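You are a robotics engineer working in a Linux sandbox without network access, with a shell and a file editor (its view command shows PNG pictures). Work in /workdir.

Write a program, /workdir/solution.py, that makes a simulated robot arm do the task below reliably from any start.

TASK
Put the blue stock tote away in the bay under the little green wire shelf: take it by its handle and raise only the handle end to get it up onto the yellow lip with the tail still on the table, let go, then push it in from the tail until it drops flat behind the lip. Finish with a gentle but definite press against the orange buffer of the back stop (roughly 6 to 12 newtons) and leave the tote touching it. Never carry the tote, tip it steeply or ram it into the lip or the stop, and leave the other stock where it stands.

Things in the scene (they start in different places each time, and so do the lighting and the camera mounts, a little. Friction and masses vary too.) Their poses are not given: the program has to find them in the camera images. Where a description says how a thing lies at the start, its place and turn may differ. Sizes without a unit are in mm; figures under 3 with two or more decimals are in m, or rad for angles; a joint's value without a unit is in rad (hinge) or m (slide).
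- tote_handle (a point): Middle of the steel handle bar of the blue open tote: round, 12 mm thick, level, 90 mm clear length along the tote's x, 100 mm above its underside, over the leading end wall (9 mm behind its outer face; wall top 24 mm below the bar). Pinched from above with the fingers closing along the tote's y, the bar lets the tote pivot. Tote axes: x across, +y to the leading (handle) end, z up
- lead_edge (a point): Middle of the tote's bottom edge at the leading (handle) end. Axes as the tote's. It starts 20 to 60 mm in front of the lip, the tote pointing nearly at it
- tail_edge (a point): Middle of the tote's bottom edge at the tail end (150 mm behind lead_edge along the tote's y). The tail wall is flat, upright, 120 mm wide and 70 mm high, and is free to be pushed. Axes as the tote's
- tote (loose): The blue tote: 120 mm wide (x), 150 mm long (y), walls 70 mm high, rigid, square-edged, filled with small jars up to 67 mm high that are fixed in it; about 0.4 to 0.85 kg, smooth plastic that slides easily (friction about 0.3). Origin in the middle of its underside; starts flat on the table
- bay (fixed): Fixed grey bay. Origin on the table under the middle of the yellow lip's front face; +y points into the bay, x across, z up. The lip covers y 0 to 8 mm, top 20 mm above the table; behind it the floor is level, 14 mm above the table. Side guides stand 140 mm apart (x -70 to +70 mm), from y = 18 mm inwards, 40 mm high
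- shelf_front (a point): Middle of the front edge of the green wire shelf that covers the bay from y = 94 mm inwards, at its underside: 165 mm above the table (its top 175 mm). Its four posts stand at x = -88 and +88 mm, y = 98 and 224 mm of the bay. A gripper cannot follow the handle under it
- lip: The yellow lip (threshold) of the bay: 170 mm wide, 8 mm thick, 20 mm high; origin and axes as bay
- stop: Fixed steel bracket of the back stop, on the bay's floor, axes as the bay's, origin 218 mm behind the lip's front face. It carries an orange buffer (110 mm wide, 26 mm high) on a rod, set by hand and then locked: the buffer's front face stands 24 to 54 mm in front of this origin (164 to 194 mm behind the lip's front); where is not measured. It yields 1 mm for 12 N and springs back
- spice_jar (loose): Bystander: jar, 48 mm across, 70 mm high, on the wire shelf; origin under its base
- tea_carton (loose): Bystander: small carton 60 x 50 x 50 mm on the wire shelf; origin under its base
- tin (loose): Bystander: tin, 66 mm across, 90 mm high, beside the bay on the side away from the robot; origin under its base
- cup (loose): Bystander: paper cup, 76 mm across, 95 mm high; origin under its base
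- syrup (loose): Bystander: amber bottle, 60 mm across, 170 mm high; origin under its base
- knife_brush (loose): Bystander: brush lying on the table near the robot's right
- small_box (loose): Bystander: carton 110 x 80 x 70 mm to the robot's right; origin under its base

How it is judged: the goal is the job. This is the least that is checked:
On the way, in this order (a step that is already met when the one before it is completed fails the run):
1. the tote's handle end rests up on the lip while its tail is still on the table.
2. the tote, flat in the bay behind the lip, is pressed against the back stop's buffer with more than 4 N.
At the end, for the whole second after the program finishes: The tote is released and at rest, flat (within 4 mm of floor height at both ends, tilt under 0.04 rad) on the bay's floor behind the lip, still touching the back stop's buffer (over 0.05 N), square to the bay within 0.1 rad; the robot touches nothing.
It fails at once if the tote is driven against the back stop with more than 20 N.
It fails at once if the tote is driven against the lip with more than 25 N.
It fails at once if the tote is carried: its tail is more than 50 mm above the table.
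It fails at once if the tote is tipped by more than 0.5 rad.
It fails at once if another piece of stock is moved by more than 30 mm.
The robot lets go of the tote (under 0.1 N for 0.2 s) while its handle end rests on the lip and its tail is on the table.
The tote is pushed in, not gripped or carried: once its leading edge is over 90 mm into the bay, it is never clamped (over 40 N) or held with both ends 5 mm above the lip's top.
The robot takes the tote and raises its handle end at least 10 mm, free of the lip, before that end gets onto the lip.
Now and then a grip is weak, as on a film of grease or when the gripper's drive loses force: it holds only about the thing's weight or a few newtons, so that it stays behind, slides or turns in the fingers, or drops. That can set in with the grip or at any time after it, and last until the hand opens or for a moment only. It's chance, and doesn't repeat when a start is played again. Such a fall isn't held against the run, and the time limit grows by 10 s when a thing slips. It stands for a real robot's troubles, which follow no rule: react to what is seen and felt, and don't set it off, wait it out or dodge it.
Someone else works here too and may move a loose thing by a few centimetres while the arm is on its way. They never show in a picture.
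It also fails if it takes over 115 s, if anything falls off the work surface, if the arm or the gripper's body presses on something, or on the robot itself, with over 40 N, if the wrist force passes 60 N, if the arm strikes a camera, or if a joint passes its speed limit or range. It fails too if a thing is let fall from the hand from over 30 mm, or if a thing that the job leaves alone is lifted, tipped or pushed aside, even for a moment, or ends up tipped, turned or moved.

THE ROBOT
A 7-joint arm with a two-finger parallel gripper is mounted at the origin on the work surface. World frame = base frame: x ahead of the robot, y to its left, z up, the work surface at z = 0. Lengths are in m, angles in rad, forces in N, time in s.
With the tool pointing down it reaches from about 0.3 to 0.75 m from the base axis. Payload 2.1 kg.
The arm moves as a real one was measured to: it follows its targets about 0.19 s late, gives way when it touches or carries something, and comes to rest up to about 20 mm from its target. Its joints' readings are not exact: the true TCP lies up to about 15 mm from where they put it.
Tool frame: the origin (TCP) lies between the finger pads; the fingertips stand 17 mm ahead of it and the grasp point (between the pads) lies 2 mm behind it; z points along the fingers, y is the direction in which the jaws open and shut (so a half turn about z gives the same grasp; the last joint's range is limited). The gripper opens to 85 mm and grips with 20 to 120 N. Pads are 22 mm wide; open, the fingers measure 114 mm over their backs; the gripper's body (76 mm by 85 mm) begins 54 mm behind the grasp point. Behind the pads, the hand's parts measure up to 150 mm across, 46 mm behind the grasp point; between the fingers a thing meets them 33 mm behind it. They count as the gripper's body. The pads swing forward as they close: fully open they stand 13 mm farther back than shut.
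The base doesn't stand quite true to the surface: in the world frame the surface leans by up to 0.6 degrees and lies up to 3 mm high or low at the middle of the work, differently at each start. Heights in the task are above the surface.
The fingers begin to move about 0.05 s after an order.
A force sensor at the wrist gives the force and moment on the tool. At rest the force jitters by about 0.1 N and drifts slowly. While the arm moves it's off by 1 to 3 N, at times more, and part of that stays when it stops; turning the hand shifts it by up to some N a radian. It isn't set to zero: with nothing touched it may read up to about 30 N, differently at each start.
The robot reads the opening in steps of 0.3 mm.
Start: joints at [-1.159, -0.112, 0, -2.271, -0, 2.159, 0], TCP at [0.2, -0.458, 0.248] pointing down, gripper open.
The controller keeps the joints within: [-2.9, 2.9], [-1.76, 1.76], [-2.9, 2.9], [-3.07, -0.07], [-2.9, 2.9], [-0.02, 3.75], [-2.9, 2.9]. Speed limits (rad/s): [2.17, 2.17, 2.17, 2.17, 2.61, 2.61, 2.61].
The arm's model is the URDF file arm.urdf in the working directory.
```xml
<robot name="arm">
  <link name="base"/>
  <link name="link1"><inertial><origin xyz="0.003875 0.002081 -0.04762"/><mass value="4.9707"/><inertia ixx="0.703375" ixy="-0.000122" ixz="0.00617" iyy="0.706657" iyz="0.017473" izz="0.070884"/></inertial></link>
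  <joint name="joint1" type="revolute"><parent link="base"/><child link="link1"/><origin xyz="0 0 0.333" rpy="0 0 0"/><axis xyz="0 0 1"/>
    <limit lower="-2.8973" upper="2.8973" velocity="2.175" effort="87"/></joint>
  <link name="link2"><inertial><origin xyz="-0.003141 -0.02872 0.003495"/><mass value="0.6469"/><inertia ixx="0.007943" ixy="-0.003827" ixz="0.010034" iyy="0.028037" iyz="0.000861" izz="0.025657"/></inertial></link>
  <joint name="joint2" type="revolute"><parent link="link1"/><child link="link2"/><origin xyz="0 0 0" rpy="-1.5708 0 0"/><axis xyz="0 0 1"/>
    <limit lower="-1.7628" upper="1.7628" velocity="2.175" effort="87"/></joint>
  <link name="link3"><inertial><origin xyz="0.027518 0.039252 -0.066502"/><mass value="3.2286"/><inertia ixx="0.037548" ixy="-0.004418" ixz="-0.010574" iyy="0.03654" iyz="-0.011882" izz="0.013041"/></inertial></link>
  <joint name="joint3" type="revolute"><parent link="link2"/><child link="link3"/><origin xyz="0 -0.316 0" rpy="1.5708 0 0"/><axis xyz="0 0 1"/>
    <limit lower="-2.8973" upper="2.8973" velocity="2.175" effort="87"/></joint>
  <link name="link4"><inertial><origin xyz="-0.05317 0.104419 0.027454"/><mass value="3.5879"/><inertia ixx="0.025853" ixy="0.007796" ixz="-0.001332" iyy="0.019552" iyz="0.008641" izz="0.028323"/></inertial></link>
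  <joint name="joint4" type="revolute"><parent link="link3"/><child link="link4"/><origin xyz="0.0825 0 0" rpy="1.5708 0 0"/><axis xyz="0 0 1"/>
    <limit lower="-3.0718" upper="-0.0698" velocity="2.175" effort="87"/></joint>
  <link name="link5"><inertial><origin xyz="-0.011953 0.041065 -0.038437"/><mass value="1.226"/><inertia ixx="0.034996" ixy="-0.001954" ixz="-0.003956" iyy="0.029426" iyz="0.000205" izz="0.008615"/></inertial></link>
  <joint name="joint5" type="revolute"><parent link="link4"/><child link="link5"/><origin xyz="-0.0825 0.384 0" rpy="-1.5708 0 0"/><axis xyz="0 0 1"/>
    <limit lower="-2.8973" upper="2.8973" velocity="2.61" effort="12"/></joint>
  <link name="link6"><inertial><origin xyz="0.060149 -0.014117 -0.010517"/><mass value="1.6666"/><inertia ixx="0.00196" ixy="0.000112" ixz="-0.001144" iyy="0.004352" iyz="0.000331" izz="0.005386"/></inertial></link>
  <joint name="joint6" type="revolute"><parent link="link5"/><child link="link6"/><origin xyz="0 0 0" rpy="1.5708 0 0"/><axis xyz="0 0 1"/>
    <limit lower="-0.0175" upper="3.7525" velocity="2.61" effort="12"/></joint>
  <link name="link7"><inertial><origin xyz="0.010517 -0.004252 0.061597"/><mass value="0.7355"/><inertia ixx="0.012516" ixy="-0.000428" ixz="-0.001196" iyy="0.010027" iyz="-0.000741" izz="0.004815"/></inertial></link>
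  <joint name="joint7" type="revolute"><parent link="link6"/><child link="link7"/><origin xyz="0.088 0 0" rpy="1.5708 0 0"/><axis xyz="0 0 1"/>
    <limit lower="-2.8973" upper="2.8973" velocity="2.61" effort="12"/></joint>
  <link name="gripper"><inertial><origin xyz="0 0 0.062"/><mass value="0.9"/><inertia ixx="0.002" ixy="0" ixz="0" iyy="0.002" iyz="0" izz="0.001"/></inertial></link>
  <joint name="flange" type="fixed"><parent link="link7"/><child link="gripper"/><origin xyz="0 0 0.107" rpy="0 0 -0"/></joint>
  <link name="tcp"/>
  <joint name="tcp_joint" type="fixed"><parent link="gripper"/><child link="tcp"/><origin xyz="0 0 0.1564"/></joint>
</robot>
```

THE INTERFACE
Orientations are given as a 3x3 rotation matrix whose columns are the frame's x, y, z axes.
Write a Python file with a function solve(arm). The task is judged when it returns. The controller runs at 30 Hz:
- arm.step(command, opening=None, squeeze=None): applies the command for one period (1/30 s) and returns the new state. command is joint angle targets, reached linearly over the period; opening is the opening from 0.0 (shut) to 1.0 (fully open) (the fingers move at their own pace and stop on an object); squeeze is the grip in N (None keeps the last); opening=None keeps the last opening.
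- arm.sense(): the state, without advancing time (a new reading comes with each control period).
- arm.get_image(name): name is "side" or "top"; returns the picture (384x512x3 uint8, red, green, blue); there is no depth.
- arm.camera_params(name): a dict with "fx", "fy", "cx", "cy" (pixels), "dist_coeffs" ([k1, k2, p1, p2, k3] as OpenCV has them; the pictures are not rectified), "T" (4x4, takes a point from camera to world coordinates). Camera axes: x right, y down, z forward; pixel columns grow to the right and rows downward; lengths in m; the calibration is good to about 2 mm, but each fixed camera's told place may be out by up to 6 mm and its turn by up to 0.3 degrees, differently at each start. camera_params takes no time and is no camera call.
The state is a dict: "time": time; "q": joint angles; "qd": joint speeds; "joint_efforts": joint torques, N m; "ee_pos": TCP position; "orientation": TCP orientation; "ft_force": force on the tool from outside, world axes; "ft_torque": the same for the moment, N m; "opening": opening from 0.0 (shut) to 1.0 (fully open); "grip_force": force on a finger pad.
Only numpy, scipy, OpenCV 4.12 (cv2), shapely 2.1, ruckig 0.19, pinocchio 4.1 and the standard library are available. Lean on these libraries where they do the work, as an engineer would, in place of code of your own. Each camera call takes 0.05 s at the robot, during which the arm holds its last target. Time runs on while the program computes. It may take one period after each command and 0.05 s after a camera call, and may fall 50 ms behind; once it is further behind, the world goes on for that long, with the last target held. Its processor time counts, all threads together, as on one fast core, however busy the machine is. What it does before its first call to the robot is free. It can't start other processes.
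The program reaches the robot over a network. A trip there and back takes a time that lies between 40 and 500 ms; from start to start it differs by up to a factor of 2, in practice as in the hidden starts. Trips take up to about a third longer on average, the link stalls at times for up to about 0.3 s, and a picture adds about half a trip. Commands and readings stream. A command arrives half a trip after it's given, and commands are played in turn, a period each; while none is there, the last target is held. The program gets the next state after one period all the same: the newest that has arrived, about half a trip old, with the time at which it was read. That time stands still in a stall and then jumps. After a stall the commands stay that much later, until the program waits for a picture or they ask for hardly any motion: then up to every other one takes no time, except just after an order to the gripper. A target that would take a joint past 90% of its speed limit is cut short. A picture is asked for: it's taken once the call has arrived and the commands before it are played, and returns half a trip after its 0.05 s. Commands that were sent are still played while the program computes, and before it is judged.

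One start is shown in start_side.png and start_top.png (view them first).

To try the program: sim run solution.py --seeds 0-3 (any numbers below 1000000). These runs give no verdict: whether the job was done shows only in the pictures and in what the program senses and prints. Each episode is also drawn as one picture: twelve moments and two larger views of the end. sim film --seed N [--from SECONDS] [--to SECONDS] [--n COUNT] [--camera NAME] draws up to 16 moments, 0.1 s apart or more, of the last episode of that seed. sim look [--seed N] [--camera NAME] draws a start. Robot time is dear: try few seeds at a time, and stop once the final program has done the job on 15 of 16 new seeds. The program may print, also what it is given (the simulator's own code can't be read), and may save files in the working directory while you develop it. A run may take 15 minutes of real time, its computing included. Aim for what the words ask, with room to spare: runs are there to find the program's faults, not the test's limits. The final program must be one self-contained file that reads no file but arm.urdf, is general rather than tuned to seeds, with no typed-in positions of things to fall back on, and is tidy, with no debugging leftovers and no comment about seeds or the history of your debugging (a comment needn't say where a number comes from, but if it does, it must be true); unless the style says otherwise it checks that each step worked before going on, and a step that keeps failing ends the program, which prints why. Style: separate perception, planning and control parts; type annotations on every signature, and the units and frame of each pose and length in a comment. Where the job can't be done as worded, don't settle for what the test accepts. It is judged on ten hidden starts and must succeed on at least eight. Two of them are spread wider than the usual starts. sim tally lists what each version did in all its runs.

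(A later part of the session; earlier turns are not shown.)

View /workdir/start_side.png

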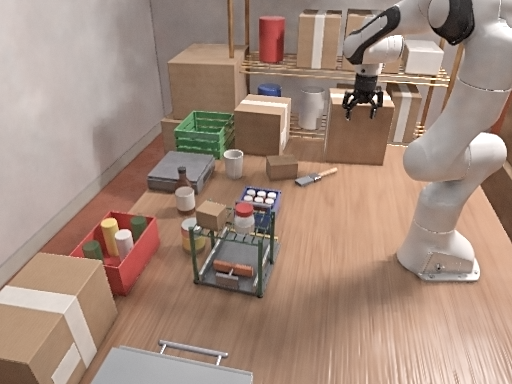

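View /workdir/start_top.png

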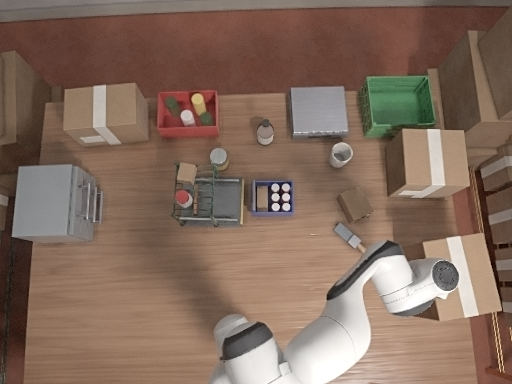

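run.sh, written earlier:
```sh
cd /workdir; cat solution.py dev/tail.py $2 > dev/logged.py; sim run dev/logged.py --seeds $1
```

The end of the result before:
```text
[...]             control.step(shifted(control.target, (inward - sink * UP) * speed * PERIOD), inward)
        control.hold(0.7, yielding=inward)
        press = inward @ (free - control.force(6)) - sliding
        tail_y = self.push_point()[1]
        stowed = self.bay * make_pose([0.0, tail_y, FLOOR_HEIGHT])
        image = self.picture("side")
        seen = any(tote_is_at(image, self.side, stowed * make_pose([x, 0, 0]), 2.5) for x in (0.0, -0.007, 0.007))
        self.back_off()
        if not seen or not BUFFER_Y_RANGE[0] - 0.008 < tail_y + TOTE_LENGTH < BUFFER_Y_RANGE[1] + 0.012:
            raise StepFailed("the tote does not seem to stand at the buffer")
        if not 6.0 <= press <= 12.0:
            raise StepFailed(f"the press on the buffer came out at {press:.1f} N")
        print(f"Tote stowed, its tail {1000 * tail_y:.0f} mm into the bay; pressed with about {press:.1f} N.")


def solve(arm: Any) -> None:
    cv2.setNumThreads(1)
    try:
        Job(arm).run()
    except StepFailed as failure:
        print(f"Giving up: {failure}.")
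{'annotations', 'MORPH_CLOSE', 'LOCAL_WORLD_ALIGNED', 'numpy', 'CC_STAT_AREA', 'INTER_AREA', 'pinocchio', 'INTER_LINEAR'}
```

```bash
cd /workdir; sed -i '/^        press = 0.0$/d' solution.py; sim run solution.py --seeds 100-107
```

```text
seed 100: ran (58.93 s, 0.46 s of it while the program computed)
  peaks (forces smoothed over 0.04 s; joint_speed as a share of its limit): {'wrist_N': 10.89, 'joint_speed': 0.48}
  printed:
    Tote stowed, its tail 26 mm into the bay; pressed with about 8.7 N.
seed 101: ran (64.39 s, 0.47 s of it while the program computed)
  peaks (forces smoothed over 0.04 s; joint_speed as a share of its limit): {'wrist_N': 10.47, 'joint_speed': 0.49}
  printed:
    Tote stowed, its tail 28 mm into the bay; pressed with about 8.6 N.
seed 102: ran (60.22 s, 0.46 s of it while the program computed)
  peaks (forces smoothed over 0.04 s; joint_speed as a share of its limit): {'wrist_N': 11.09, 'joint_speed': 0.45}
  printed:
    Tote stowed, its tail 29 mm into the bay; pressed with about 8.8 N.
seed 103: ran (58.69 s, 0.45 s of it while the program computed)
  peaks (forces smoothed over 0.04 s; joint_speed as a share of its limit): {'wrist_N': 11.33, 'joint_speed': 0.49}
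  printed:
    Tote stowed, its tail 17 mm into the bay; pressed with about 8.5 N.
seed 104: ran (58.07 s, 0.45 s of it while the program computed)
  peaks (forces smoothed over 0.04 s; joint_speed as a share of its limit): {'wrist_N': 11.73, 'joint_speed': 0.46}
  printed:
    Tote stowed, its tail 22 mm into the bay; pressed with about 8.6 N.
seed 105: ran (61.96 s, 0.45 s of it while the program computed)
  peaks (forces smoothed over 0.04 s; joint_speed as a share of its limit): {'wrist_N': 12.16, 'joint_speed': 0.48}
  printed:
    Tote stowed, its tail 28 mm into the bay; pressed with about 8.7 N.
seed 106: ran (61.66 s, 0.46 s of it while the program computed)
  peaks (forces smoothed over 0.04 s; joint_speed as a share of its limit): {'wrist_N': 11.18, 'joint_speed': 0.48}
  printed:
    Tote stowed, its tail 30 mm into the bay; pressed with about 8.6 N.
seed 107: ran (65.93 s, 0.5 s of it while the program computed)
  peaks (forces smoothed over 0.04 s; joint_speed as a share of its limit): {'wrist_N': 9.63, 'joint_speed': 0.48}
  printed:
    Tote stowed, its tail 45 mm into the bay; pressed with about 8.6 N.
seed 100 drawn, picture: /workdir/pics/film_47_100.png
seed 101 drawn, picture: /workdir/pics/film_47_101.png
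seed 102 drawn, picture: /workdir/pics/film_47_102.png
seed 103 drawn, picture: /workdir/pics/film_47_103.png
seed 104 drawn, picture: /workdir/pics/film_47_104.png
seed 105 drawn, picture: /workdir/pics/film_47_105.png
seed 106 drawn, picture: /workdir/pics/film_47_106.png
seed 107 drawn, picture: /workdir/pics/film_47_107.png
8 run
```

```bash
cd /workdir; sim run solution.py --seeds 108-115 | grep -v drawn; sim tally; python3 - <<'E'
import cv2,glob,numpy as np
T=[]
for s in range(100,116):
    im=cv2.imread(glob.glob(f"pics/film_*_{s}.png")[0]); o=cv2.resize(np.hstack([im[835:985,140:310],im[885:1085,770:950][::1][:200][10:200][:0].reshape(0,180,3)[:0].reshape(150,0,3),cv2.resize(im[885:1085,760:950],(142,150),interpolation=cv2.INTER_AREA)]),None,fx=1.6,fy=1.6,interpolation=cv2.INTER_CUBIC)
    cv2.putText(o,str(s),(4,230),0,.6,(0,255,255),2); T.append(o)
cv2.imwrite("dev/z.png",np.vstack([np.hstack(T[i:i+4]) for i in range(0,16,4)]))
E
```

View /workdir/dev/z.png

```bash
cd /workdir; sim film --seed 105 --from 37 --to 48 --n 12 --camera side
```

```text
seed 108: ran (60.78 s, 0.47 s of it while the program computed)
  peaks (forces smoothed over 0.04 s; joint_speed as a share of its limit): {'wrist_N': 10.48, 'joint_speed': 0.47}
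  printed:
    Tote stowed, its tail 25 mm into the bay; pressed with about 8.7 N.
seed 109: ran (63.3 s, 0.46 s of it while the program computed)
  peaks (forces smoothed over 0.04 s; joint_speed as a share of its limit): {'wrist_N': 10.82, 'joint_speed': 0.45}
  printed:
    Tote stowed, its tail 34 mm into the bay; pressed with about 8.7 N.
seed 110: stopped at 19.39 s: the arm or the gripper's body pressed on something with over 40 N (gripper body on tote_c7) (19.39 s, 0.47 s of it while the program computed)
  peaks (forces smoothed over 0.04 s; joint_speed as a share of its limit): {'wrist_N': 2.56, 'joint_speed': 0.49}
  printed:
    Trying again: the tote seems to have been moved.
seed 111: ran (58.68 s, 0.46 s of it while the program computed)
  peaks (forces smoothed over 0.04 s; joint_speed as a share of its limit): {'wrist_N': 10.85, 'joint_speed': 0.47}
  printed:
    Giving up: the tote does not seem to stand at the buffer.
seed 112: ran (58.18 s, 0.45 s of it while the program computed)
  peaks (forces smoothed over 0.04 s; joint_speed as a share of its limit): {'wrist_N': 10.36, 'joint_speed': 0.49}
  printed:
    Tote stowed, its tail 17 mm into the bay; pressed with about 8.6 N.
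seed 113: ran (63.85 s, 0.44 s of it while the program computed)
  peaks (forces smoothed over 0.04 s; joint_speed as a share of its limit): {'wrist_N': 10.87, 'joint_speed': 0.47}
  printed:
    Giving up: the tote does not seem to stand at the buffer.
seed 114: ran (59.59 s, 0.48 s of it while the program computed)
  peaks (forces smoothed over 0.04 s; joint_speed as a share of its limit): {'wrist_N': 9.77, 'joint_speed': 0.46}
  printed:
    Giving up: the tote does not seem to stand at the buffer.
seed 115: ran (60.17 s, 0.47 s of it while the program computed)
  peaks (forces smoothed over 0.04 s; joint_speed as a share of its limit): {'wrist_N': 10.36, 'joint_speed': 0.48}
  printed:
    Tote stowed, its tail 20 mm into the bay; pressed with about 8.4 N.
8 run
version 1, dev/cap.py: 12 runs, on seeds 0-11; peak wrist force 0 N, highest fall 0 mm, largest shift of a thing to be left alone 0 mm
version 2, dev/p1.py: 1 runs, on seeds 0; peak wrist force 1 N, highest fall 0 mm, largest shift of a thing to be left alone 0 mm
version 3, dev/logged.py: 1 runs, on seeds 0; peak wrist force 23 N, highest fall 0 mm, largest shift of a thing to be left alone 0 mm
version 4, dev/logged.py: 6 runs, on seeds 0-5; peak wrist force 2 N, highest fall 0 mm, largest shift of a thing to be left alone 0 mm
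version 5, dev/logged.py: 5 runs, on seeds 0-4; peak wrist force 5 N, highest fall 0 mm, largest shift of a thing to be left alone 0 mm
version 6, dev/logged.py: 1 runs, on seeds 0; peak wrist force 12 N, highest fall 0 mm, largest shift of a thing to be left alone 0 mm
version 7, dev/logged.py: 6 runs, on seeds 1-6; peak wrist force 11 N, highest fall 0 mm, largest shift of a thing to be left alone 0 mm
version 8, dev/logged.py: 3 runs, on seeds 7-9; peak wrist force 12 N, highest fall 0 mm, largest shift of a thing to be left alone 0 mm
version 9, dev/logged.py: 4 runs, on seeds 10-13; peak wrist force 12 N, highest fall 0 mm, largest shift of a thing to be left alone 0 mm
version 10, solution.py as it stands: 16 runs, on seeds 100-115; peak wrist force 12 N, highest fall 0 mm, largest shift of a thing to be left alone 0 mm
```

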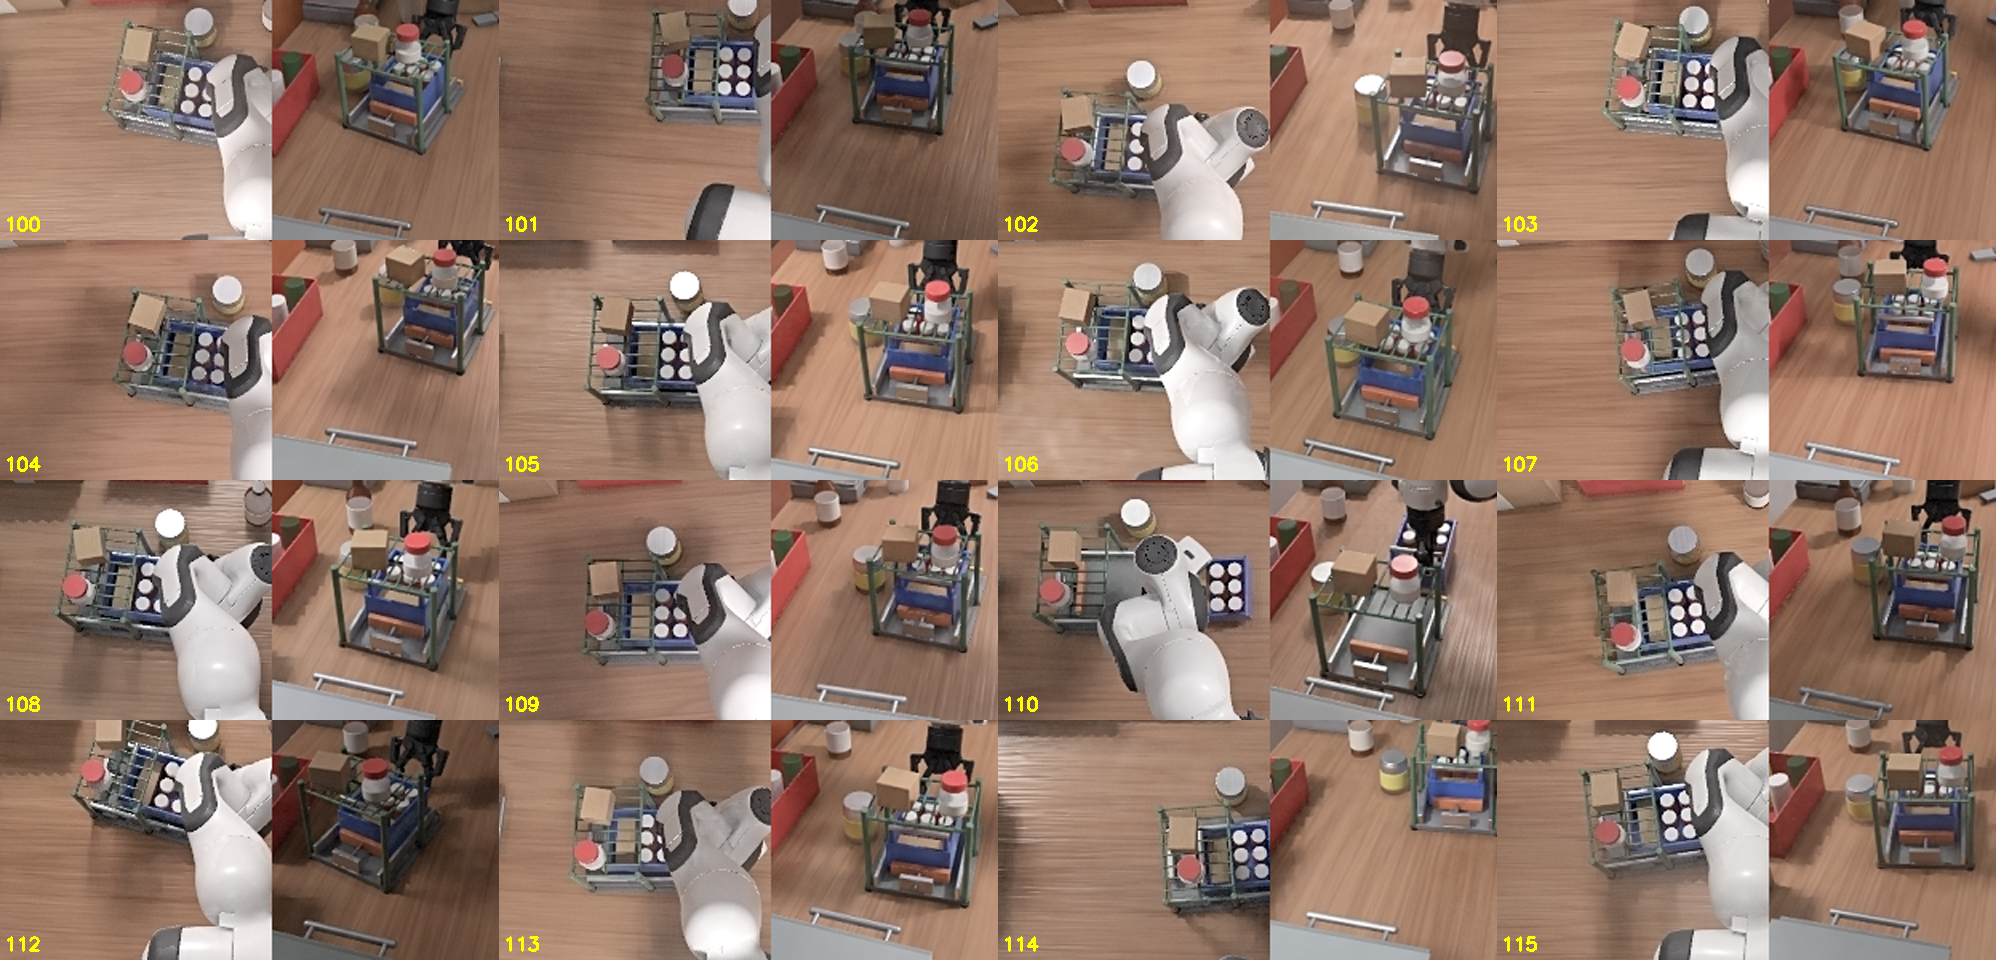

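```text
picture: /workdir/pics/part_0_105.png
```

```bash
cd /workdir; mkdir -p dev/old; mv dev/r*.pkl dev/old; bash dev/run.sh 110-111 | grep -v drawn; bash dev/run.sh 114 | grep -v drawn; F=$(ls -Sr dev/r*.pkl); python3 dev/show.py $(echo $F|cut -d' ' -f1) 2 17.5 30; python3 dev/ov.py $F
```

View /workdir/dev/z.png

View /workdir/pics/part_0_105.png

```text
seed 110: stopped at 19.38 s: the arm or the gripper's body pressed on something with over 40 N (gripper body on tote_c7) (19.38 s, 0.47 s of it while the program computed)
  peaks (forces smoothed over 0.04 s; joint_speed as a share of its limit): {'wrist_N': 2.64, 'joint_speed': 0.49}
  printed:
    0.0 survey: lead [-14.8 -25.2   0. ] yaw 0.051 off [0. 0. 0.] bay [515.6 167.8] -0.00
    5.5 sight_hand: lead [-14.8 -25.2   0. ] yaw 0.051 off [ 6.1 -0.6 24.1] bay [515.6 167.8] -0.00
    10.4 look_again: lead [-14.6 -25.1   0. ] yaw 0.050 off [ 6.1 -0.6 24.1] bay [515.6 167.8] -0.00
    Trying again: the tote seems to have been moved.
    19.3 centre_on_bar: lead [-14.6 -25.1   0. ] yaw 0.050 off [ 6.2 -1.1 24.1] bay [515.6 167.8] -0.00
seed 111: ran (58.91 s, 0.63 s of it while the program computed)
  peaks (forces smoothed over 0.04 s; joint_speed as a share of its limit): {'wrist_N': 10.8, 'joint_speed': 0.47}
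  printed:
    0.0 survey: lead [ -4.  -55.2   0. ] yaw 0.117 off [0. 0. 0.] bay [486.3  22.9] 0.07
    5.0 sight_hand: lead [ -4.  -55.2   0. ] yaw 0.117 off [-3.3 -4.2  0.4] bay [486.3  22.9] 0.07
    <219,0><168,0>14.2 centre_on_bar: lead [ -4.  -55.2   0. ] yaw 0.117 off [-3.1 -5.5  0.4] bay [486.3  22.9] 0.07
    <386,0><320,0><234,0>31.8 look_again: lead [ 2.9 25.2 24.1] yaw -0.032 off [-3.1 -5.5  0.4] bay [486.3  22.9] 0.07
    <774,52>   outline check failed 2.5
    <769,66>   outline check failed 2.5
    <755,99>   outline check failed 2.5
    Giving up: the tote does not seem to stand at the buffer.
    dev/r28438.pkl
2 run
seed 114: ran (59.37 s, 0.7 s of it while the program computed)
  peaks (forces smoothed over 0.04 s; joint_speed as a share of its limit): {'wrist_N': 9.66, 'joint_speed': 0.46}
  printed:
    0.0 survey: lead [ -0.3 -32.8  -0. ] yaw 0.010 off [0. 0. 0.] bay [442.1 -92.7] 0.10
    4.8 sight_hand: lead [ -0.3 -32.8  -0. ] yaw 0.010 off [-6.8 -2.3  1.7] bay [442.1 -92.7] 0.10
    <314,1><270,1>14.1 centre_on_bar: lead [ -0.3 -32.8  -0. ] yaw 0.010 off [-6.7 -3.2  1.7] bay [442.1 -92.7] 0.10
    <115,0><123,0><272,0>32.4 look_again: lead [ 2.6 26.1 24.3] yaw -0.024 off [-6.7 -3.2  1.7] bay [442.1 -92.7] 0.10
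    <657,27>   outline check failed 2.5
    <641,75>   outline check failed 2.5
    <641,56>   outline check failed 2.5
    Giving up: the tote does not seem to stand at the buffer.
    dev/r63439.pkl
1 run
17.6 [ -2.1 -68.4 127.1] e [-2.2  0.6 -1.6] [-24   0  -2] F [-0.4  0.8 -1.4] tr [ 0 -1  1] 10.9 29
17.6 [ -2.0 -68.9 127.6] e [-2.0  0.1 -1.2] [-19   1  -2] F [-0.9  0.7 -1.4] tr [ 0 -1  1] 10.9 29
18.2 [ -1.3 -69.1 127.7] e [-1.3 -0.1 -1.1] [-12   3  -3] F [-1.4  0.6 -1.3] tr [ 0 -1  1] 10.9 29
18.2 [ -1.3 -69.1 127.6] e [-1.3 -0.1 -1.1] [-12   3  -3] F [-1.4  0.6 -1.3] tr [ 0 -1  1] 10.9 29
18.3 [ -1.3 -69.1 127.6] e [-1.3 -0.4 -1.1] [-11   3  -2] F [-1.3  0.6 -1.3] tr [ 0 -1  1] 10.9 29
18.4 [ -1.3 -69.1 127.6] e [-1.3 -1.0 -1.1] [-11   3  -2] F [-1.4  0.6 -1.3] tr [ 0 -1  1] 10.9 29
18.5 [ -1.3 -69.1 127.6] e [-1.3 -2.0 -1.1] [-11   3  -2] F [-1.3  0.5 -1.3] tr [ 0 -1  1] 10.9 29
18.5 [ -1.3 -69.1 127.6] e [-1.3 -3.4 -1.1] [-11   3  -1] F [-1.2  0.6 -1.4] tr [ 1 -1  1] 10.9 29
18.6 [ -1.3 -69.0 127.6] e [-1.3 -5.1 -1.1] [-11   3  -1] F [-1.3  0.5 -1.6] tr [ 1 -1  1] 10.9 29
18.6 [ -1.3 -69.0 127.6] e [-1.3 -7.0 -1.1] [-11   3   0] F [-1.3  0.3 -1.8] tr [ 1 -1  1] 10.9 29
18.7 [ -1.3 -69.0 127.7] e [-1.3 -9.0 -1.1] [-11   2   0] F [-1.2 -0.0 -1.9] tr [ 1 -1  2] 10.9 29
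18.8 [ -1.2 -69.0 127.7] e [ -1.2 -10.9  -1.1] [-11   2   0] F [-1.1 -0.3 -1.9] tr [ 1 -1  2] 10.9 29
18.9 [ -1.0 -68.7 127.6] e [ -1.0 -12.7  -1.1] [-11   2   0] F [-0.7 -0.3 -2.1] tr [ 1 -1  2] 10.9 29
18.9 [ -0.6 -67.8 127.5] e [ -0.6 -13.8  -1.3] [-10   1   1] F [-0.9 -0.3 -1.6] tr [ 1 -1  2] 10.9 29
19.0 [ -0.1 -66.6 127.2] e [ -0.1 -14.6  -1.5] [-9  1  1] F [-1.0 -0.3 -1.5] tr [1 0 2] 10.9 29
19.1 [  0.4 -65.1 126.9] e [  0.4 -15.0  -1.9] [-9  0  2] F [-0.4 -0.5 -1.5] tr [1 0 2] 10.9 29
19.1 [  0.9 -63.6 126.5] e [  0.9 -15.4  -2.2] [-8  0  3] F [-0.6 -0.8 -2.0] tr [1 0 2] 10.9 29
19.2 [  1.5 -61.8 126.2] e [  1.5 -15.1  -2.5] [-8  0  3] F [-0.5 -0.5 -2.3] tr [ 1 -1  2] 10.9 29
19.3 [  2.1 -59.7 126.1] e [  2.1 -14.1  -2.6] [-7  0  3] F [-0.4 -0.5 -1.7] tr [ 1 -1  2] 10.9 29
19.3 [  2.4 -58.0 126.1] e [  2.4 -13.2  -2.6] [-6  0  3] F [-0.6 -0.6 -1.4] tr [ 1 -1  2] 10.9 29
19.4 [  2.7 -55.5 126.3] e [  2.7 -11.1  -2.5] [-6  0  3] F [-0.7 -0.7 -1.7] tr [ 1 -1  3] 10.9 29
19.5 [  2.9 -53.7 126.4] e [ 2.9 -9.5 -2.3] [-5  0  3] F [-0.2 -0.6 -1.7] tr [ 0 -1  3] 10.9 29
19.5 [  2.9 -52.5 126.5] e [ 2.9 -8.3 -2.2] [-5  0  3] F [-0.6 -0.6 -1.6] tr [ 0 -1  3] 10.9 29
19.6 [  2.9 -50.2 126.8] e [ 2.9 -5.9 -1.9] [-4  0  3] F [-0.6  0.1 -2.0] tr [ 0 -1  3] 10.9 29
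19.7 [  2.7 -48.9 127.0] e [ 2.7 -4.6 -1.7] [-4 -1  3] F [-0.3 -0.1 -1.9] tr [ 0 -1  3] 10.9 29
19.7 [  2.6 -48.1 127.1] e [ 2.6 -3.9 -1.6] [-4 -1  3] F [-0.5  0.0 -1.9] tr [ 0 -1  3] 10.9 29
19.8 [  2.3 -47.5 127.4] e [ 2.3 -3.2 -1.4] [-3 -1  3] F [-0.2 -0.3 -2.1] tr [ 0 -1  3] 10.9 29
19.9 [  2.2 -47.3 127.5] e [ 2.2 -3.0 -1.2] [-3 -1  3] F [-0.2 -0.6 -2.2] tr [-1 -1  3] 10.9 29
19.9 [  2.1 -47.2 127.6] e [ 2.1 -2.9 -1.1] [-3 -1  3] F [-0.2 -0.3 -2.1] tr [-1 -1  4] 10.9 29
20.0 [  2.0 -47.1 127.7] e [ 2.0 -2.9 -1.0] [-3 -1  2] F [ 0.1 -0.5 -2.2] tr [-1 -1  4] 10.9 29
20.1 [  1.9 -47.1 127.8] e [ 1.9 -2.8 -1.0] [-3 -1  2] F [ 0.1 -0.4 -2.3] tr [-1 -1  4] 10.9 29
20.1 [  1.9 -47.0 127.8] e [ 1.9 -2.8 -1.0] [-3 -1  2] F [-0.1 -0.5 -2.3] tr [-1  0  4] 10.9 29
20.2 [  1.8 -46.9 127.8] e [ 1.8 -2.7 -0.9] [-3 -1  2] F [ 0.0 -0.5 -2.3] tr [-1  0  4] 10.9 29
20.3 [  1.8 -46.9 127.9] e [ 1.8 -2.7 -0.9] [-3 -1  2] F [ 0.0 -0.5 -2.1] tr [-1  0  4] 10.9 29
20.3 [  1.7 -46.8 127.9] e [ 1.7 -2.6 -0.8] [-2 -1  2] F [ 0.1 -0.5 -2.1] tr [-1  0  4] 10.9 29
20.4 [  1.7 -46.8 128.0] e [ 1.7 -2.5 -0.8] [-2 -1  1] F [ 0.3 -0.4 -2.0] tr [-1  0  4] 10.9 29
20.4 [  1.6 -46.8 128.0] e [ 1.6 -2.5 -0.8] [-2 -1  1] F [ 0.1 -0.5 -2.1] tr [-2  0  4] 10.9 29
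20.5 [  1.6 -46.7 128.0] e [ 1.6 -2.4 -0.7] [-2 -2  1] F [ 0.1 -0.5 -2.2] tr [-2  0  4] 10.9 29
20.6 [  1.5 -46.6 128.1] e [ 1.5 -2.4 -0.7] [-2 -2  1] F [ 0.2 -0.6 -2.2] tr [-2  1  4] 10.9 29
20.7 [  1.4 -46.5 128.1] e [ 1.4 -2.3 -0.6] [-2 -2  1] F [ 0.2 -0.4 -2.1] tr [-2  1  4] 10.9 29
20.7 [  1.3 -46.5 128.1] e [ 1.3 -2.2 -0.6] [-2 -2  1] F [ 0.3 -0.4 -2.1] tr [-2  1  4] 10.9 29
20.8 [  1.2 -46.4 128.2] e [ 1.2 -2.2 -0.6] [-2 -2  0] F [ 0.3 -0.4 -2.1] tr [-2  1  4] 10.9 29
20.9 [  1.1 -46.3 128.2] e [ 1.1 -2.1 -0.5] [-2 -2  0] F [ 0.2 -0.3 -2.2] tr [-2  1  4] 10.9 29
20.9 [  1.0 -46.3 128.2] e [ 1.0 -2.0 -0.5] [-2 -2  0] F [ 0.4 -0.4 -1.9] tr [-2  1  4] 10.9 29
21.3 [  0.5 -45.8 128.4] e [ 0.5 -1.5 -0.4] [-1 -2  0] F [ 0.3 -0.3 -2.1] tr [-2  1  4] 10.9 29
21.4 [  0.5 -45.7 128.4] e [ 0.5 -1.6 -0.4] [-1 -2  0] F [ 0.3 -0.2 -2.1] tr [-2  1  4] 10.9 29
21.5 [  0.5 -45.7 128.4] e [ 0.5 -1.8 -0.4] [-1 -2  0] F [ 0.3 -0.3 -2.2] tr [-2  2  4] 10.9 29
21.5 [  0.4 -45.7 128.4] e [ 0.4 -2.3 -0.4] [-1 -2  0] F [ 0.3 -0.2 -2.1] tr [-2  2  4] 10.9 29
21.5 [  0.4 -45.7 128.4] e [ 0.4 -3.0 -0.4] [-1 -2  0] F [ 0.3 -0.2 -2.1] tr [-2  2  4] 10.9 29
21.7 [  0.4 -45.7 128.4] e [ 0.4 -4.0 -0.4] [-1 -2  0] F [ 0.3 -0.2 -2.1] tr [-2  2  4] 10.9 29
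21.7 [  0.4 -45.6 128.4] e [ 0.4 -5.0 -0.4] [-1 -2  0] F [ 0.3 -0.2 -2.0] tr [-2  2  4] 10.9 29
21.8 [  0.4 -45.6 128.4] e [ 0.4 -6.1 -0.4] [-1 -2  0] F [ 0.2 -0.2 -2.1] tr [-2  2  4] 10.9 29
21.9 [  0.3 -45.5 128.4] e [ 0.3 -7.2 -0.4] [-1 -1  0] F [ 0.1 -0.4 -2.1] tr [-2  2  4] 10.9 29
21.9 [  0.3 -45.3 128.4] e [ 0.3 -8.2 -0.4] [-1 -1  0] F [ 0.2 -0.5 -2.1] tr [-2  2  4] 10.9 29
22.0 [  0.2 -45.0 128.4] e [ 0.2 -9.2 -0.4] [-1 -1  0] F [-0.2 -0.5 -2.0] tr [-2  2  4] 10.9 29
22.1 [  0.1 -44.4 128.3] e [ 0.1 -9.7 -0.4] [ 0 -1  0] F [ 0.1 -0.6 -2.0] tr [-2  2  4] 10.9 29
22.1 [ -0.1 -43.5 128.3] e [ -0.1 -10.1  -0.5] [ 0 -1  0] F [-0.4 -0.9 -2.5] tr [-2  2  5] 10.9 29
22.2 [ -0.3 -42.1 128.3] e [-0.3 -9.9 -0.5] [0 0 0] F [ 0.3 -0.6 -2.0] tr [-2  2  5] 10.9 29
22.3 [ -0.4 -41.0 128.3] e [-0.4 -9.9 -0.4] [0 0 0] F [ 0.0 -0.1 -1.9] tr [-2  2  5] 10.9 29
22.4 [ -0.6 -39.4 128.3] e [-0.6 -9.5 -0.4] [1 1 0] F [ 0.1 -0.2 -2.3] tr [-2  2  5] 10.9 29
22.4 [ -0.7 -37.9 128.4] e [-0.7 -9.3 -0.3] [2 1 0] F [-0.2 -0.5 -2.2] tr [-2  2  5] 10.9 29
22.5 [ -0.8 -36.5 128.5] e [-0.8 -9.0 -0.2] [2 2 0] F [-0.5 -0.6 -2.5] tr [-2  2  5] 10.9 29
22.6 [ -0.9 -35.3 128.6] e [-0.9 -9.0 -0.2] [3 2 0] F [-0.4 -0.8 -2.4] tr [-2  2  5] 10.9 29
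22.6 [ -1.0 -33.8 128.6] e [-1.0 -8.8 -0.1] [3 2 0] F [-0.2 -0.6 -2.1] tr [-2  2  5] 10.9 29
22.7 [ -1.0 -32.7 128.7] e [-1.0 -8.9 -0.1] [3 3 0] F [-0.2 -0.5 -2.1] tr [-2  2  5] 10.9 29
22.8 [ -1.0 -31.5 128.7] e [-1.0 -8.9 -0.0] [3 3 0] F [-0.2 -0.5 -1.9] tr [-2  2  5] 10.9 29
22.8 [ -1.0 -30.2 128.7] e [-1.0 -8.8 -0.0] [3 3 0] F [ 0.2 -0.6 -2.7] tr [-2  2  5] 10.9 29
22.9 [ -1.0 -29.0 128.7] e [-1.0 -8.8 -0.0] [3 3 0] F [-0.1 -0.9 -2.6] tr [-2  2  5] 10.9 29
23.0 [ -1.0 -27.8 128.7] e [-1.0 -8.8 -0.0] [3 3 0] F [ 0.1 -0.5 -2.6] tr [-2  2  5] 10.9 29
23.0 [ -1.0 -26.4 128.7] e [-1.0 -8.6 -0.0] [3 3 0] F [-0.1 -0.6 -2.1] tr [-2  2  5] 10.9 29
23.1 [ -1.0 -26.1 128.7] e [-1.0 -9.5 -0.0] [3 3 0] F [-0.2 -0.6 -2.4] tr [-2  2  5] 10.9 29
23.1 [ -1.0 -25.1 128.7] e [-1.0 -9.6 -0.0] [3 2 0] F [-0.1 -0.5 -2.2] tr [-2  2  5] 10.9 29
23.2 [ -0.9 -22.9 128.7] e [-0.9 -8.7 -0.1] [2 2 0] F [-0.1 -0.9 -2.3] tr [-2  2  5] 10.9 29
23.3 [ -0.9 -21.7 128.7] e [-0.9 -8.6 -0.1] [2 2 0] F [-0.4 -0.6 -2.1] tr [-2  2  5] 10.9 29
23.4 [ -0.8 -20.5 128.7] e [-0.8 -8.4 -0.1] [2 2 0] F [-0.5 -0.3 -2.6] tr [-2  2  5] 10.9 29
23.4 [ -0.8 -19.3 128.7] e [-0.8 -7.9 -0.1] [2 2 0] F [-0.6 -0.2 -2.5] tr [-2  2  5] 10.9 29
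23.5 [ -0.7 -18.2 128.7] e [-0.7 -7.4 -0.1] [2 2 0] F [-0.6 -0.7 -3.1] tr [-1  2  5] 10.9 29
23.5 [ -0.7 -17.2 128.7] e [-0.7 -6.6 -0.1] [1 2 0] F [-0.0 -0.8 -3.0] tr [-1  2  5] 10.9 29
23.6 [ -0.7 -16.1 128.7] e [-0.7 -5.7 -0.1] [1 1 0] F [-0.3 -0.7 -2.4] tr [-1  2  5] 10.9 29
23.7 [ -0.6 -15.1 128.7] e [-0.6 -4.7 -0.1] [1 1 0] F [-0.0 -0.7 -2.5] tr [-1  2  5] 10.9 29
23.8 [ -0.6 -13.3 128.7] e [-0.6 -2.9 -0.1] [1 1 0] F [-0.3 -0.3 -2.4] tr [-1  2  5] 10.9 29
23.8 [ -0.6 -12.4 128.7] e [-0.6 -2.0 -0.1] [1 1 0] F [-0.0 -0.5 -2.2] tr [-1  2  5] 10.9 29
23.9 [ -0.6 -11.3 128.7] e [-0.6 -0.9 -0.0] [1 1 0] F [-0.0 -0.1 -2.3] tr [-1  2  5] 10.9 29
-- set_down
24.3 [ -0.6 -10.2 128.8] e [-0.6  0.1  0.1] [0 0 0] F [-0.3 -0.2 -2.4] tr [-1  2  5] 10.9 29
24.4 [ -0.6 -10.2 128.8] e [-0.6  0.1  0.1] [0 0 0] F [-0.3 -0.2 -2.3] tr [-1  2  5] 10.9 29
24.5 [ -0.6 -10.2 128.8] e [-0.6 -0.0  0.1] [1 0 0] F [-0.4 -0.2 -2.4] tr [-1  2  5] 10.9 29
24.5 [ -0.6 -10.2 128.8] e [-0.6 -0.3  0.2] [3 0 0] F [-0.3 -0.2 -2.3] tr [-1  2  5] 10.9 29
24.6 [ -0.6 -10.2 128.8] e [-0.6 -0.7  0.4] [6 0 0] F [-0.3 -0.2 -2.4] tr [-1  2  5] 10.9 29
24.7 [ -0.6 -10.2 128.8] e [-0.6 -1.2  0.7] [11  0  0] F [-0.4 -0.2 -2.3] tr [-1  2  5] 10.9 29
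24.7 [ -0.6 -10.2 128.8] e [-0.6 -2.0  1.0] [17  0  0] F [-0.2 -0.3 -2.4] tr [-1  2  5] 10.9 29
24.8 [ -0.6 -10.2 128.8] e [-0.6 -2.7  1.4] [23  0  0] F [-0.3 -0.4 -2.3] tr [-1  2  5] 10.9 29
24.9 [ -0.5 -10.1 128.7] e [-0.5 -3.4  1.6] [29  0  0] F [-0.4 -0.3 -2.1] tr [-1  2  5] 10.9 29
24.9 [ -0.4  -9.8 128.5] e [-0.4 -4.0  1.8] [33  0  0] F [-0.5 -0.1 -2.4] tr [-1  2  5] 10.9 29
25.0 [ -0.4  -9.6 128.3] e [-0.4 -4.5  2.0] [37  0  0] F [-0.2 -0.5 -2.3] tr [-1  2  5] 10.9 29
25.1 [ -0.3  -9.1 127.9] e [-0.3 -4.9  2.0] [39  0 -1] F [-0.4 -0.2 -2.4] tr [-1  2  5] 10.9 29
25.1 [ -0.2  -8.5 127.5] e [-0.2 -5.2  2.0] [41  0 -1] F [-0.4 -0.3 -2.7] tr [-1  2  5] 10.9 29
25.2 [ -0.1  -7.6 126.9] e [-0.1 -5.1  1.7] [40  0 -1] F [-0.1 -0.4 -2.7] tr [-1  2  5] 10.9 29
25.3 [  0.0  -6.8 126.5] e [ 0.0 -4.9  1.6] [41  1 -1] F [-0.3 -0.1 -2.0] tr [-1  2  5] 10.9 29
25.3 [  0.1  -5.8 126.0] e [ 0.1 -4.6  1.5] [40  1  0] F [-0.4  0.3 -2.4] tr [-1  2  5] 10.9 29
25.4 [  0.1  -4.5 125.5] e [ 0.1 -3.7  1.1] [35  1  0] F [-0.3 -0.7 -2.8] tr [-1  2  5] 10.9 29
25.5 [  0.1  -3.4 125.0] e [ 0.1 -2.9  0.8] [31  1  0] F [ 0.2 -0.1 -3.4] tr [-1  2  5] 10.9 29
25.5 [  0.1  -2.4 124.6] e [ 0.1 -2.0  0.4] [26  1  0] F [-0.0 -0.4 -3.2] tr [-1  2  5] 10.9 29
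25.6 [  0.1  -1.7 124.3] e [ 0.1 -1.3  0.1] [21  2  0] F [-0.1 -0.1 -3.5] tr [-1  2  5] 10.9 29
25.6 [  0.1  -1.2 124.1] e [ 0.1 -0.8 -0.1] [19  2  0] F [-0.2 -0.1 -3.2] tr [-1  2  5] 10.9 29
25.7 [ -0.1   0.3 123.6] e [-0.1  0.7 -0.6] [11  2  0] F [-0.2  0.2 -2.9] tr [-1  2  5] 10.9 29
25.8 [ -0.2   0.8 123.5] e [-0.2  1.3 -0.7] [8 2 0] F [-0.2  0.2 -3.5] tr [-1  2  5] 10.9 29
25.9 [ -0.3   1.2 123.4] e [-0.3  1.6 -0.6] [6 2 0] F [ 0.1  0.0 -3.2] tr [-1  2  5] 10.9 29
25.9 [ -0.4   1.4 123.3] e [-0.4  1.8 -0.4] [4 1 0] F [-0.2 -0.1 -3.2] tr [-1  2  5] 10.9 29
26.0 [ -0.4   1.4 123.3] e [-0.4  1.8  0.0] [4 1 0] F [-0.1 -0.1 -3.2] tr [-1  2  5] 10.9 29
26.1 [ -0.5   1.3 123.4] e [-0.5  1.8  0.6] [3 1 0] F [ 0.0 -0.2 -3.3] tr [-1  2  5] 10.9 29
26.1 [ -0.4   1.3 123.4] e [-0.4  1.7  1.2] [3 1 0] F [-0.1 -0.1 -3.1] tr [-1  1  5] 10.9 29
26.1 [ -0.4   1.3 123.4] e [-0.4  1.7  1.9] [3 1 0] F [-0.1 -0.1 -3.1] tr [-1  1  5] 10.9 29
26.1 [ -0.4   1.3 123.4] e [-0.4  1.7  2.2] [3 1 0] F [-0.1 -0.1 -3.1] tr [-1  1  5] 10.9 29
26.1 [ -0.4   1.3 123.4] e [-0.4  1.7  2.2] [3 1 0] F [-0.1 -0.1 -3.1] tr [-1  1  5] 10.9 29
26.4 [ -0.4   1.5 123.2] e [-0.4  2.0  2.3] [2 0 1] F [-0.2  0.5 -2.3] tr [-1  1  5] 10.9 29
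26.5 [ -0.4   1.7 123.1] e [-0.4  2.1  2.9] [2 0 1] F [-0.2  0.4 -2.5] tr [-1  1  5] 10.9 29
26.5 [ -0.4   1.7 123.0] e [-0.4  2.1  3.5] [2 0 1] F [-0.3  0.4 -2.5] tr [-1  1  5] 10.9 29
26.6 [ -0.4   1.7 123.0] e [-0.4  2.2  4.1] [2 0 1] F [-0.2  0.7 -2.2] tr [-1  1  5] 10.9 29
26.6 [ -0.4   1.8 122.9] e [-0.4  2.2  4.7] [1 0 1] F [-0.2  0.7 -2.1] tr [-1  1  5] 10.9 29
26.7 [ -0.4   1.9 122.8] e [-0.4  2.4  5.2] [1 0 1] F [-0.1  0.7 -2.0] tr [-1  1  5] 10.9 29
26.8 [ -0.4   2.1 122.6] e [-0.4  2.5  5.8] [1 0 2] F [-0.1  1.0 -1.8] tr [-1  0  5] 10.9 29
26.9 [ -0.4   2.1 122.6] e [-0.4  2.6  6.4] [1 0 2] F [-0.2  1.3 -1.5] tr [-1  0  5] 10.9 29
26.9 [ -0.4   2.2 122.5] e [-0.4  2.7  6.9] [0 0 2] F [-0.3  1.3 -1.5] tr [-1  0  5] 10.9 29
27.0 [ -0.4   2.4 122.3] e [-0.4  2.8  7.4] [ 0 -1  2] F [-0.3  1.4 -1.3] tr [-1  0  5] 10.9 29
27.1 [ -0.4   2.5 122.1] e [-0.4  2.9  7.9] [ 0 -1  2] F [-0.3  1.3 -1.2] tr [0 0 5] 10.9 29
27.1 [ -0.5   2.5 121.9] e [-0.5  3.0  8.4] [ 0 -1  2] F [-0.1  1.5 -1.2] tr [0 0 5] 10.9 29
27.2 [ -0.5   2.5 121.5] e [-0.5  2.9  8.6] [ 0 -1  2] F [-0.3  1.3 -1.4] tr [ 0 -1  5] 10.9 29
27.3 [ -0.5   2.4 121.1] e [-0.5  2.9  8.9] [ 0 -2  2] F [-0.2  1.4 -1.2] tr [ 0 -1  5] 10.9 29
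27.3 [ -0.5   2.3 120.6] e [-0.5  2.8  9.1] [-1 -2  2] F [-0.0  1.4 -1.1] tr [ 0 -1  5] 10.9 29
27.4 [ -0.4   2.3 120.3] e [-0.4  2.7  9.5] [-1 -2  2] F [-0.2  1.6 -1.2] tr [ 0 -1  5] 10.9 29
27.4 [ -0.4   2.2 120.0] e [-0.4  2.6  9.8] [-1 -2  1] F [-0.3  1.8 -0.7] tr [ 0 -1  5] 10.9 29
27.5 [ -0.2   2.0 119.2] e [-0.2  2.5  9.7] [-1 -2  1] F [-0.3  1.8 -0.5] tr [ 0 -1  5] 10.9 29
27.6 [ -0.1   1.9 118.7] e [-0.1  2.4  9.8] [-2 -2  1] F [-0.2  1.9  0.2] tr [ 0 -1  5] 10.9 29
27.7 [ -0.0   1.9 118.4] e [-0.0  2.3 10.2] [-2 -3  0] F [-0.3  2.1  0.1] tr [ 0 -2  5] 10.9 29
27.7 [  0.1   1.7 118.2] e [ 0.1  2.1 10.6] [-2 -3  0] F [-0.7  1.4  1.0] tr [ 0 -2  5] 10.9 29
27.8 [  0.2   1.7 118.2] e [ 0.2  2.1 10.9] [-2 -3  0] F [-0.9  1.7  1.2] tr [ 0 -2  5] 10.9 29
27.8 [  0.2   1.7 118.2] e [0.2 1.9 9.7] [-2 -3  0] F [-0.9  1.7  1.4] tr [ 0 -2  5] 10.9 29
27.9 [  0.3   1.6 118.1] e [0.2 1.1 6.3] [-2 -4  0] F [-0.9  1.6  2.2] tr [ 0 -2  5] 10.9 29
28.0 [  0.4   1.5 118.1] e [0.3 0.3 2.4] [-3 -4  0] F [-0.8  1.5  2.4] tr [ 0 -2  4] 10.9 30
28.0 [  0.5   1.4 118.0] e [ 0.4 -0.2  0.2] [-3 -4  0] F [-1.0  1.4  3.0] tr [ 0 -2  4] 10.9 30
28.1 [  0.7   1.3 118.0] e [ 0.5 -0.4 -0.2] [-3 -5  0] F [-1.4  1.5  3.2] tr [ 0 -2  4] 10.9 30
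28.2 [  0.8   1.2 118.0] e [ 0.6 -0.5 -0.2] [-4 -5  0] F [-1.4  1.4  3.7] tr [ 0 -3  4] 10.9 30
28.3 [  0.8   1.2 118.0] e [ 0.6 -0.5 -0.2] [-4 -5  0] F [-1.4  1.4  3.6] tr [ 0 -3  4] 10.9 30
28.3 [  0.7   1.2 118.0] e [ 0.6 -0.4 -0.2] [-4 -5  0] F [-1.2  0.4  1.9] tr [-1 -3  4] 10.9 29
28.4 [  0.7   1.3 118.1] e [ 0.5 -0.4 -0.1] [-3 -5 -1] F [-0.8 -0.8 -0.4] tr [-1 -3  4] 10.9 29
28.4 [  0.7   1.3 118.1] e [ 0.5 -0.4 -0.1] [-3 -5 -1] F [-0.8 -0.9 -0.7] tr [-1 -3  4] 10.9 29
28.5 [  0.6   1.3 118.3] e [ 0.4 -0.4  0.1] [-4 -4 -2] F [-0.0 -0.5 -2.0] tr [-1 -3  4] 10.9 29
28.6 [  0.5   1.5 118.4] e [ 0.3 -0.2  0.2] [-3 -3 -2] F [-0.3  0.7 -0.0] tr [-1 -3  4] 13.2 0
28.7 [  0.5   1.7 119.1] e [0.3 0.0 0.9] [-2 -2 -2] F [-0.5  0.3 -0.2] tr [-1 -3  4] 17.7 0
28.7 [  0.7   1.8 119.8] e [0.5 0.1 1.6] [-1 -1 -2] F [0.0 0.5 0.0] tr [-1 -3  4] 21.3 0
28.8 [  0.8   1.8 120.3] e [0.6 0.1 2.1] [-1 -1 -2] F [-0.4  0.6 -0.0] tr [-1 -3  4] 25.0 0
28.9 [  0.8   1.9 120.5] e [0.6 0.2 2.3] [-1 -1 -1] F [-0.2  0.4 -0.2] tr [-1 -3  4] 28.6 0
28.9 [  0.8   1.9 120.6] e [0.6 0.2 2.4] [-1 -1 -1] F [-0.3  0.4 -0.2] tr [-1 -3  4] 31.2 0
29.0 [  0.7   2.0 120.6] e [0.5 0.3 2.4] [ 0 -1 -1] F [-0.3  0.5  0.0] tr [-1 -3  4] 35.6 0
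29.1 [  0.6   2.1 120.6] e [0.4 0.4 2.4] [ 0  0 -1] F [-0.5  0.5 -0.2] tr [-1 -3  4] 39.3 0
29.1 [  0.5   2.1 120.6] e [0.4 0.4 2.4] [ 0  0 -1] F [-0.4  0.5  0.1] tr [-1 -3  4] 42.9 0
29.2 [  0.5   2.2 120.6] e [0.3 0.5 2.4] [ 0  0 -1] F [-0.4  0.6 -0.0] tr [-1 -3  4] 46.3 0
29.2 [  0.5   2.2 120.6] e [0.3 0.5 2.4] [ 0  0 -1] F [-0.4  0.5 -0.0] tr [-1 -3  4] 46.6 0
29.3 [  0.5   2.2 120.6] e [0.3 0.5 2.4] [ 0  0 -1] F [-0.5  0.4 -0.1] tr [-1 -3  4] 46.9 0
29.4 [  0.4   2.2 120.6] e [0.3 0.5 2.4] [ 0  0 -1] F [-0.4  0.4 -0.2] tr [-1 -3  4] 46.9 0
-- look_again
29.4 [  0.4   2.2 120.6] e [0.2 0.6 2.4] [ 0  0 -1] F [-0.4  0.5 -0.1] tr [-1 -3  4] 46.9 0
29.5 [  0.4   2.3 120.6] e [0.2 0.6 2.1] [ 0  0 -1] F [-0.3  0.4 -0.1] tr [-1 -3  3] 46.9 0
29.6 [  0.4   2.3 120.6] e [0.2 0.6 1.0] [ 0  0 -1] F [-0.3  0.3 -0.2] tr [-1 -3  3] 46.9 0
29.6 [  0.4   2.3 120.6] e [ 0.2  0.6 -1.4] [ 0  0 -1] F [-0.3  0.4 -0.1] tr [-1 -3  3] 46.9 0
29.7 [  0.4   2.3 120.6] e [ 0.2  0.6 -5.4] [ 0  0 -1] F [-0.4  0.5 -0.2] tr [-1 -3  3] 46.9 0
29.8 [  0.4   2.3 120.6] e [  0.2   0.6 -11.0] [ 0  0 -1] F [-0.4  0.5 -0.1] tr [-1 -3  3] 46.9 0
29.9 [  0.4   2.3 120.6] e [  0.2   0.6 -17.9] [ 0  0 -1] F [-0.4  0.5 -0.2] tr [-1 -3  3] 46.9 0
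29.9 [  0.4   2.3 120.7] e [  0.2   0.6 -25.5] [ 0  0 -1] F [-0.4  0.4 -0.3] tr [-1 -3  3] 46.9 0
29.9 [  0.5   2.3 120.7] e [  0.3   0.6 -33.5] [ 0  0 -1] F [-0.3  0.3 -0.2] tr [-1 -3  3] 46.9 0
29.9 [  0.5   2.3 120.7] e [  0.3   0.6 -41.4] [ 0  0 -1] F [-0.3  0.3 -0.2] tr [-1 -3  3] 46.9 0
0.91 0.95 0.95 0.91 dev/r63439.pkl [ 2.2 -0.6] [-7.4 -2.5  0. ] [-6.8 -2.3  1.7]
0.9 0.96 0.96 0.9 dev/r28438.pkl [ 1.4 -0.7] [-3.4 -4.2 -0. ] [-3.3 -4.2  0.4]
```

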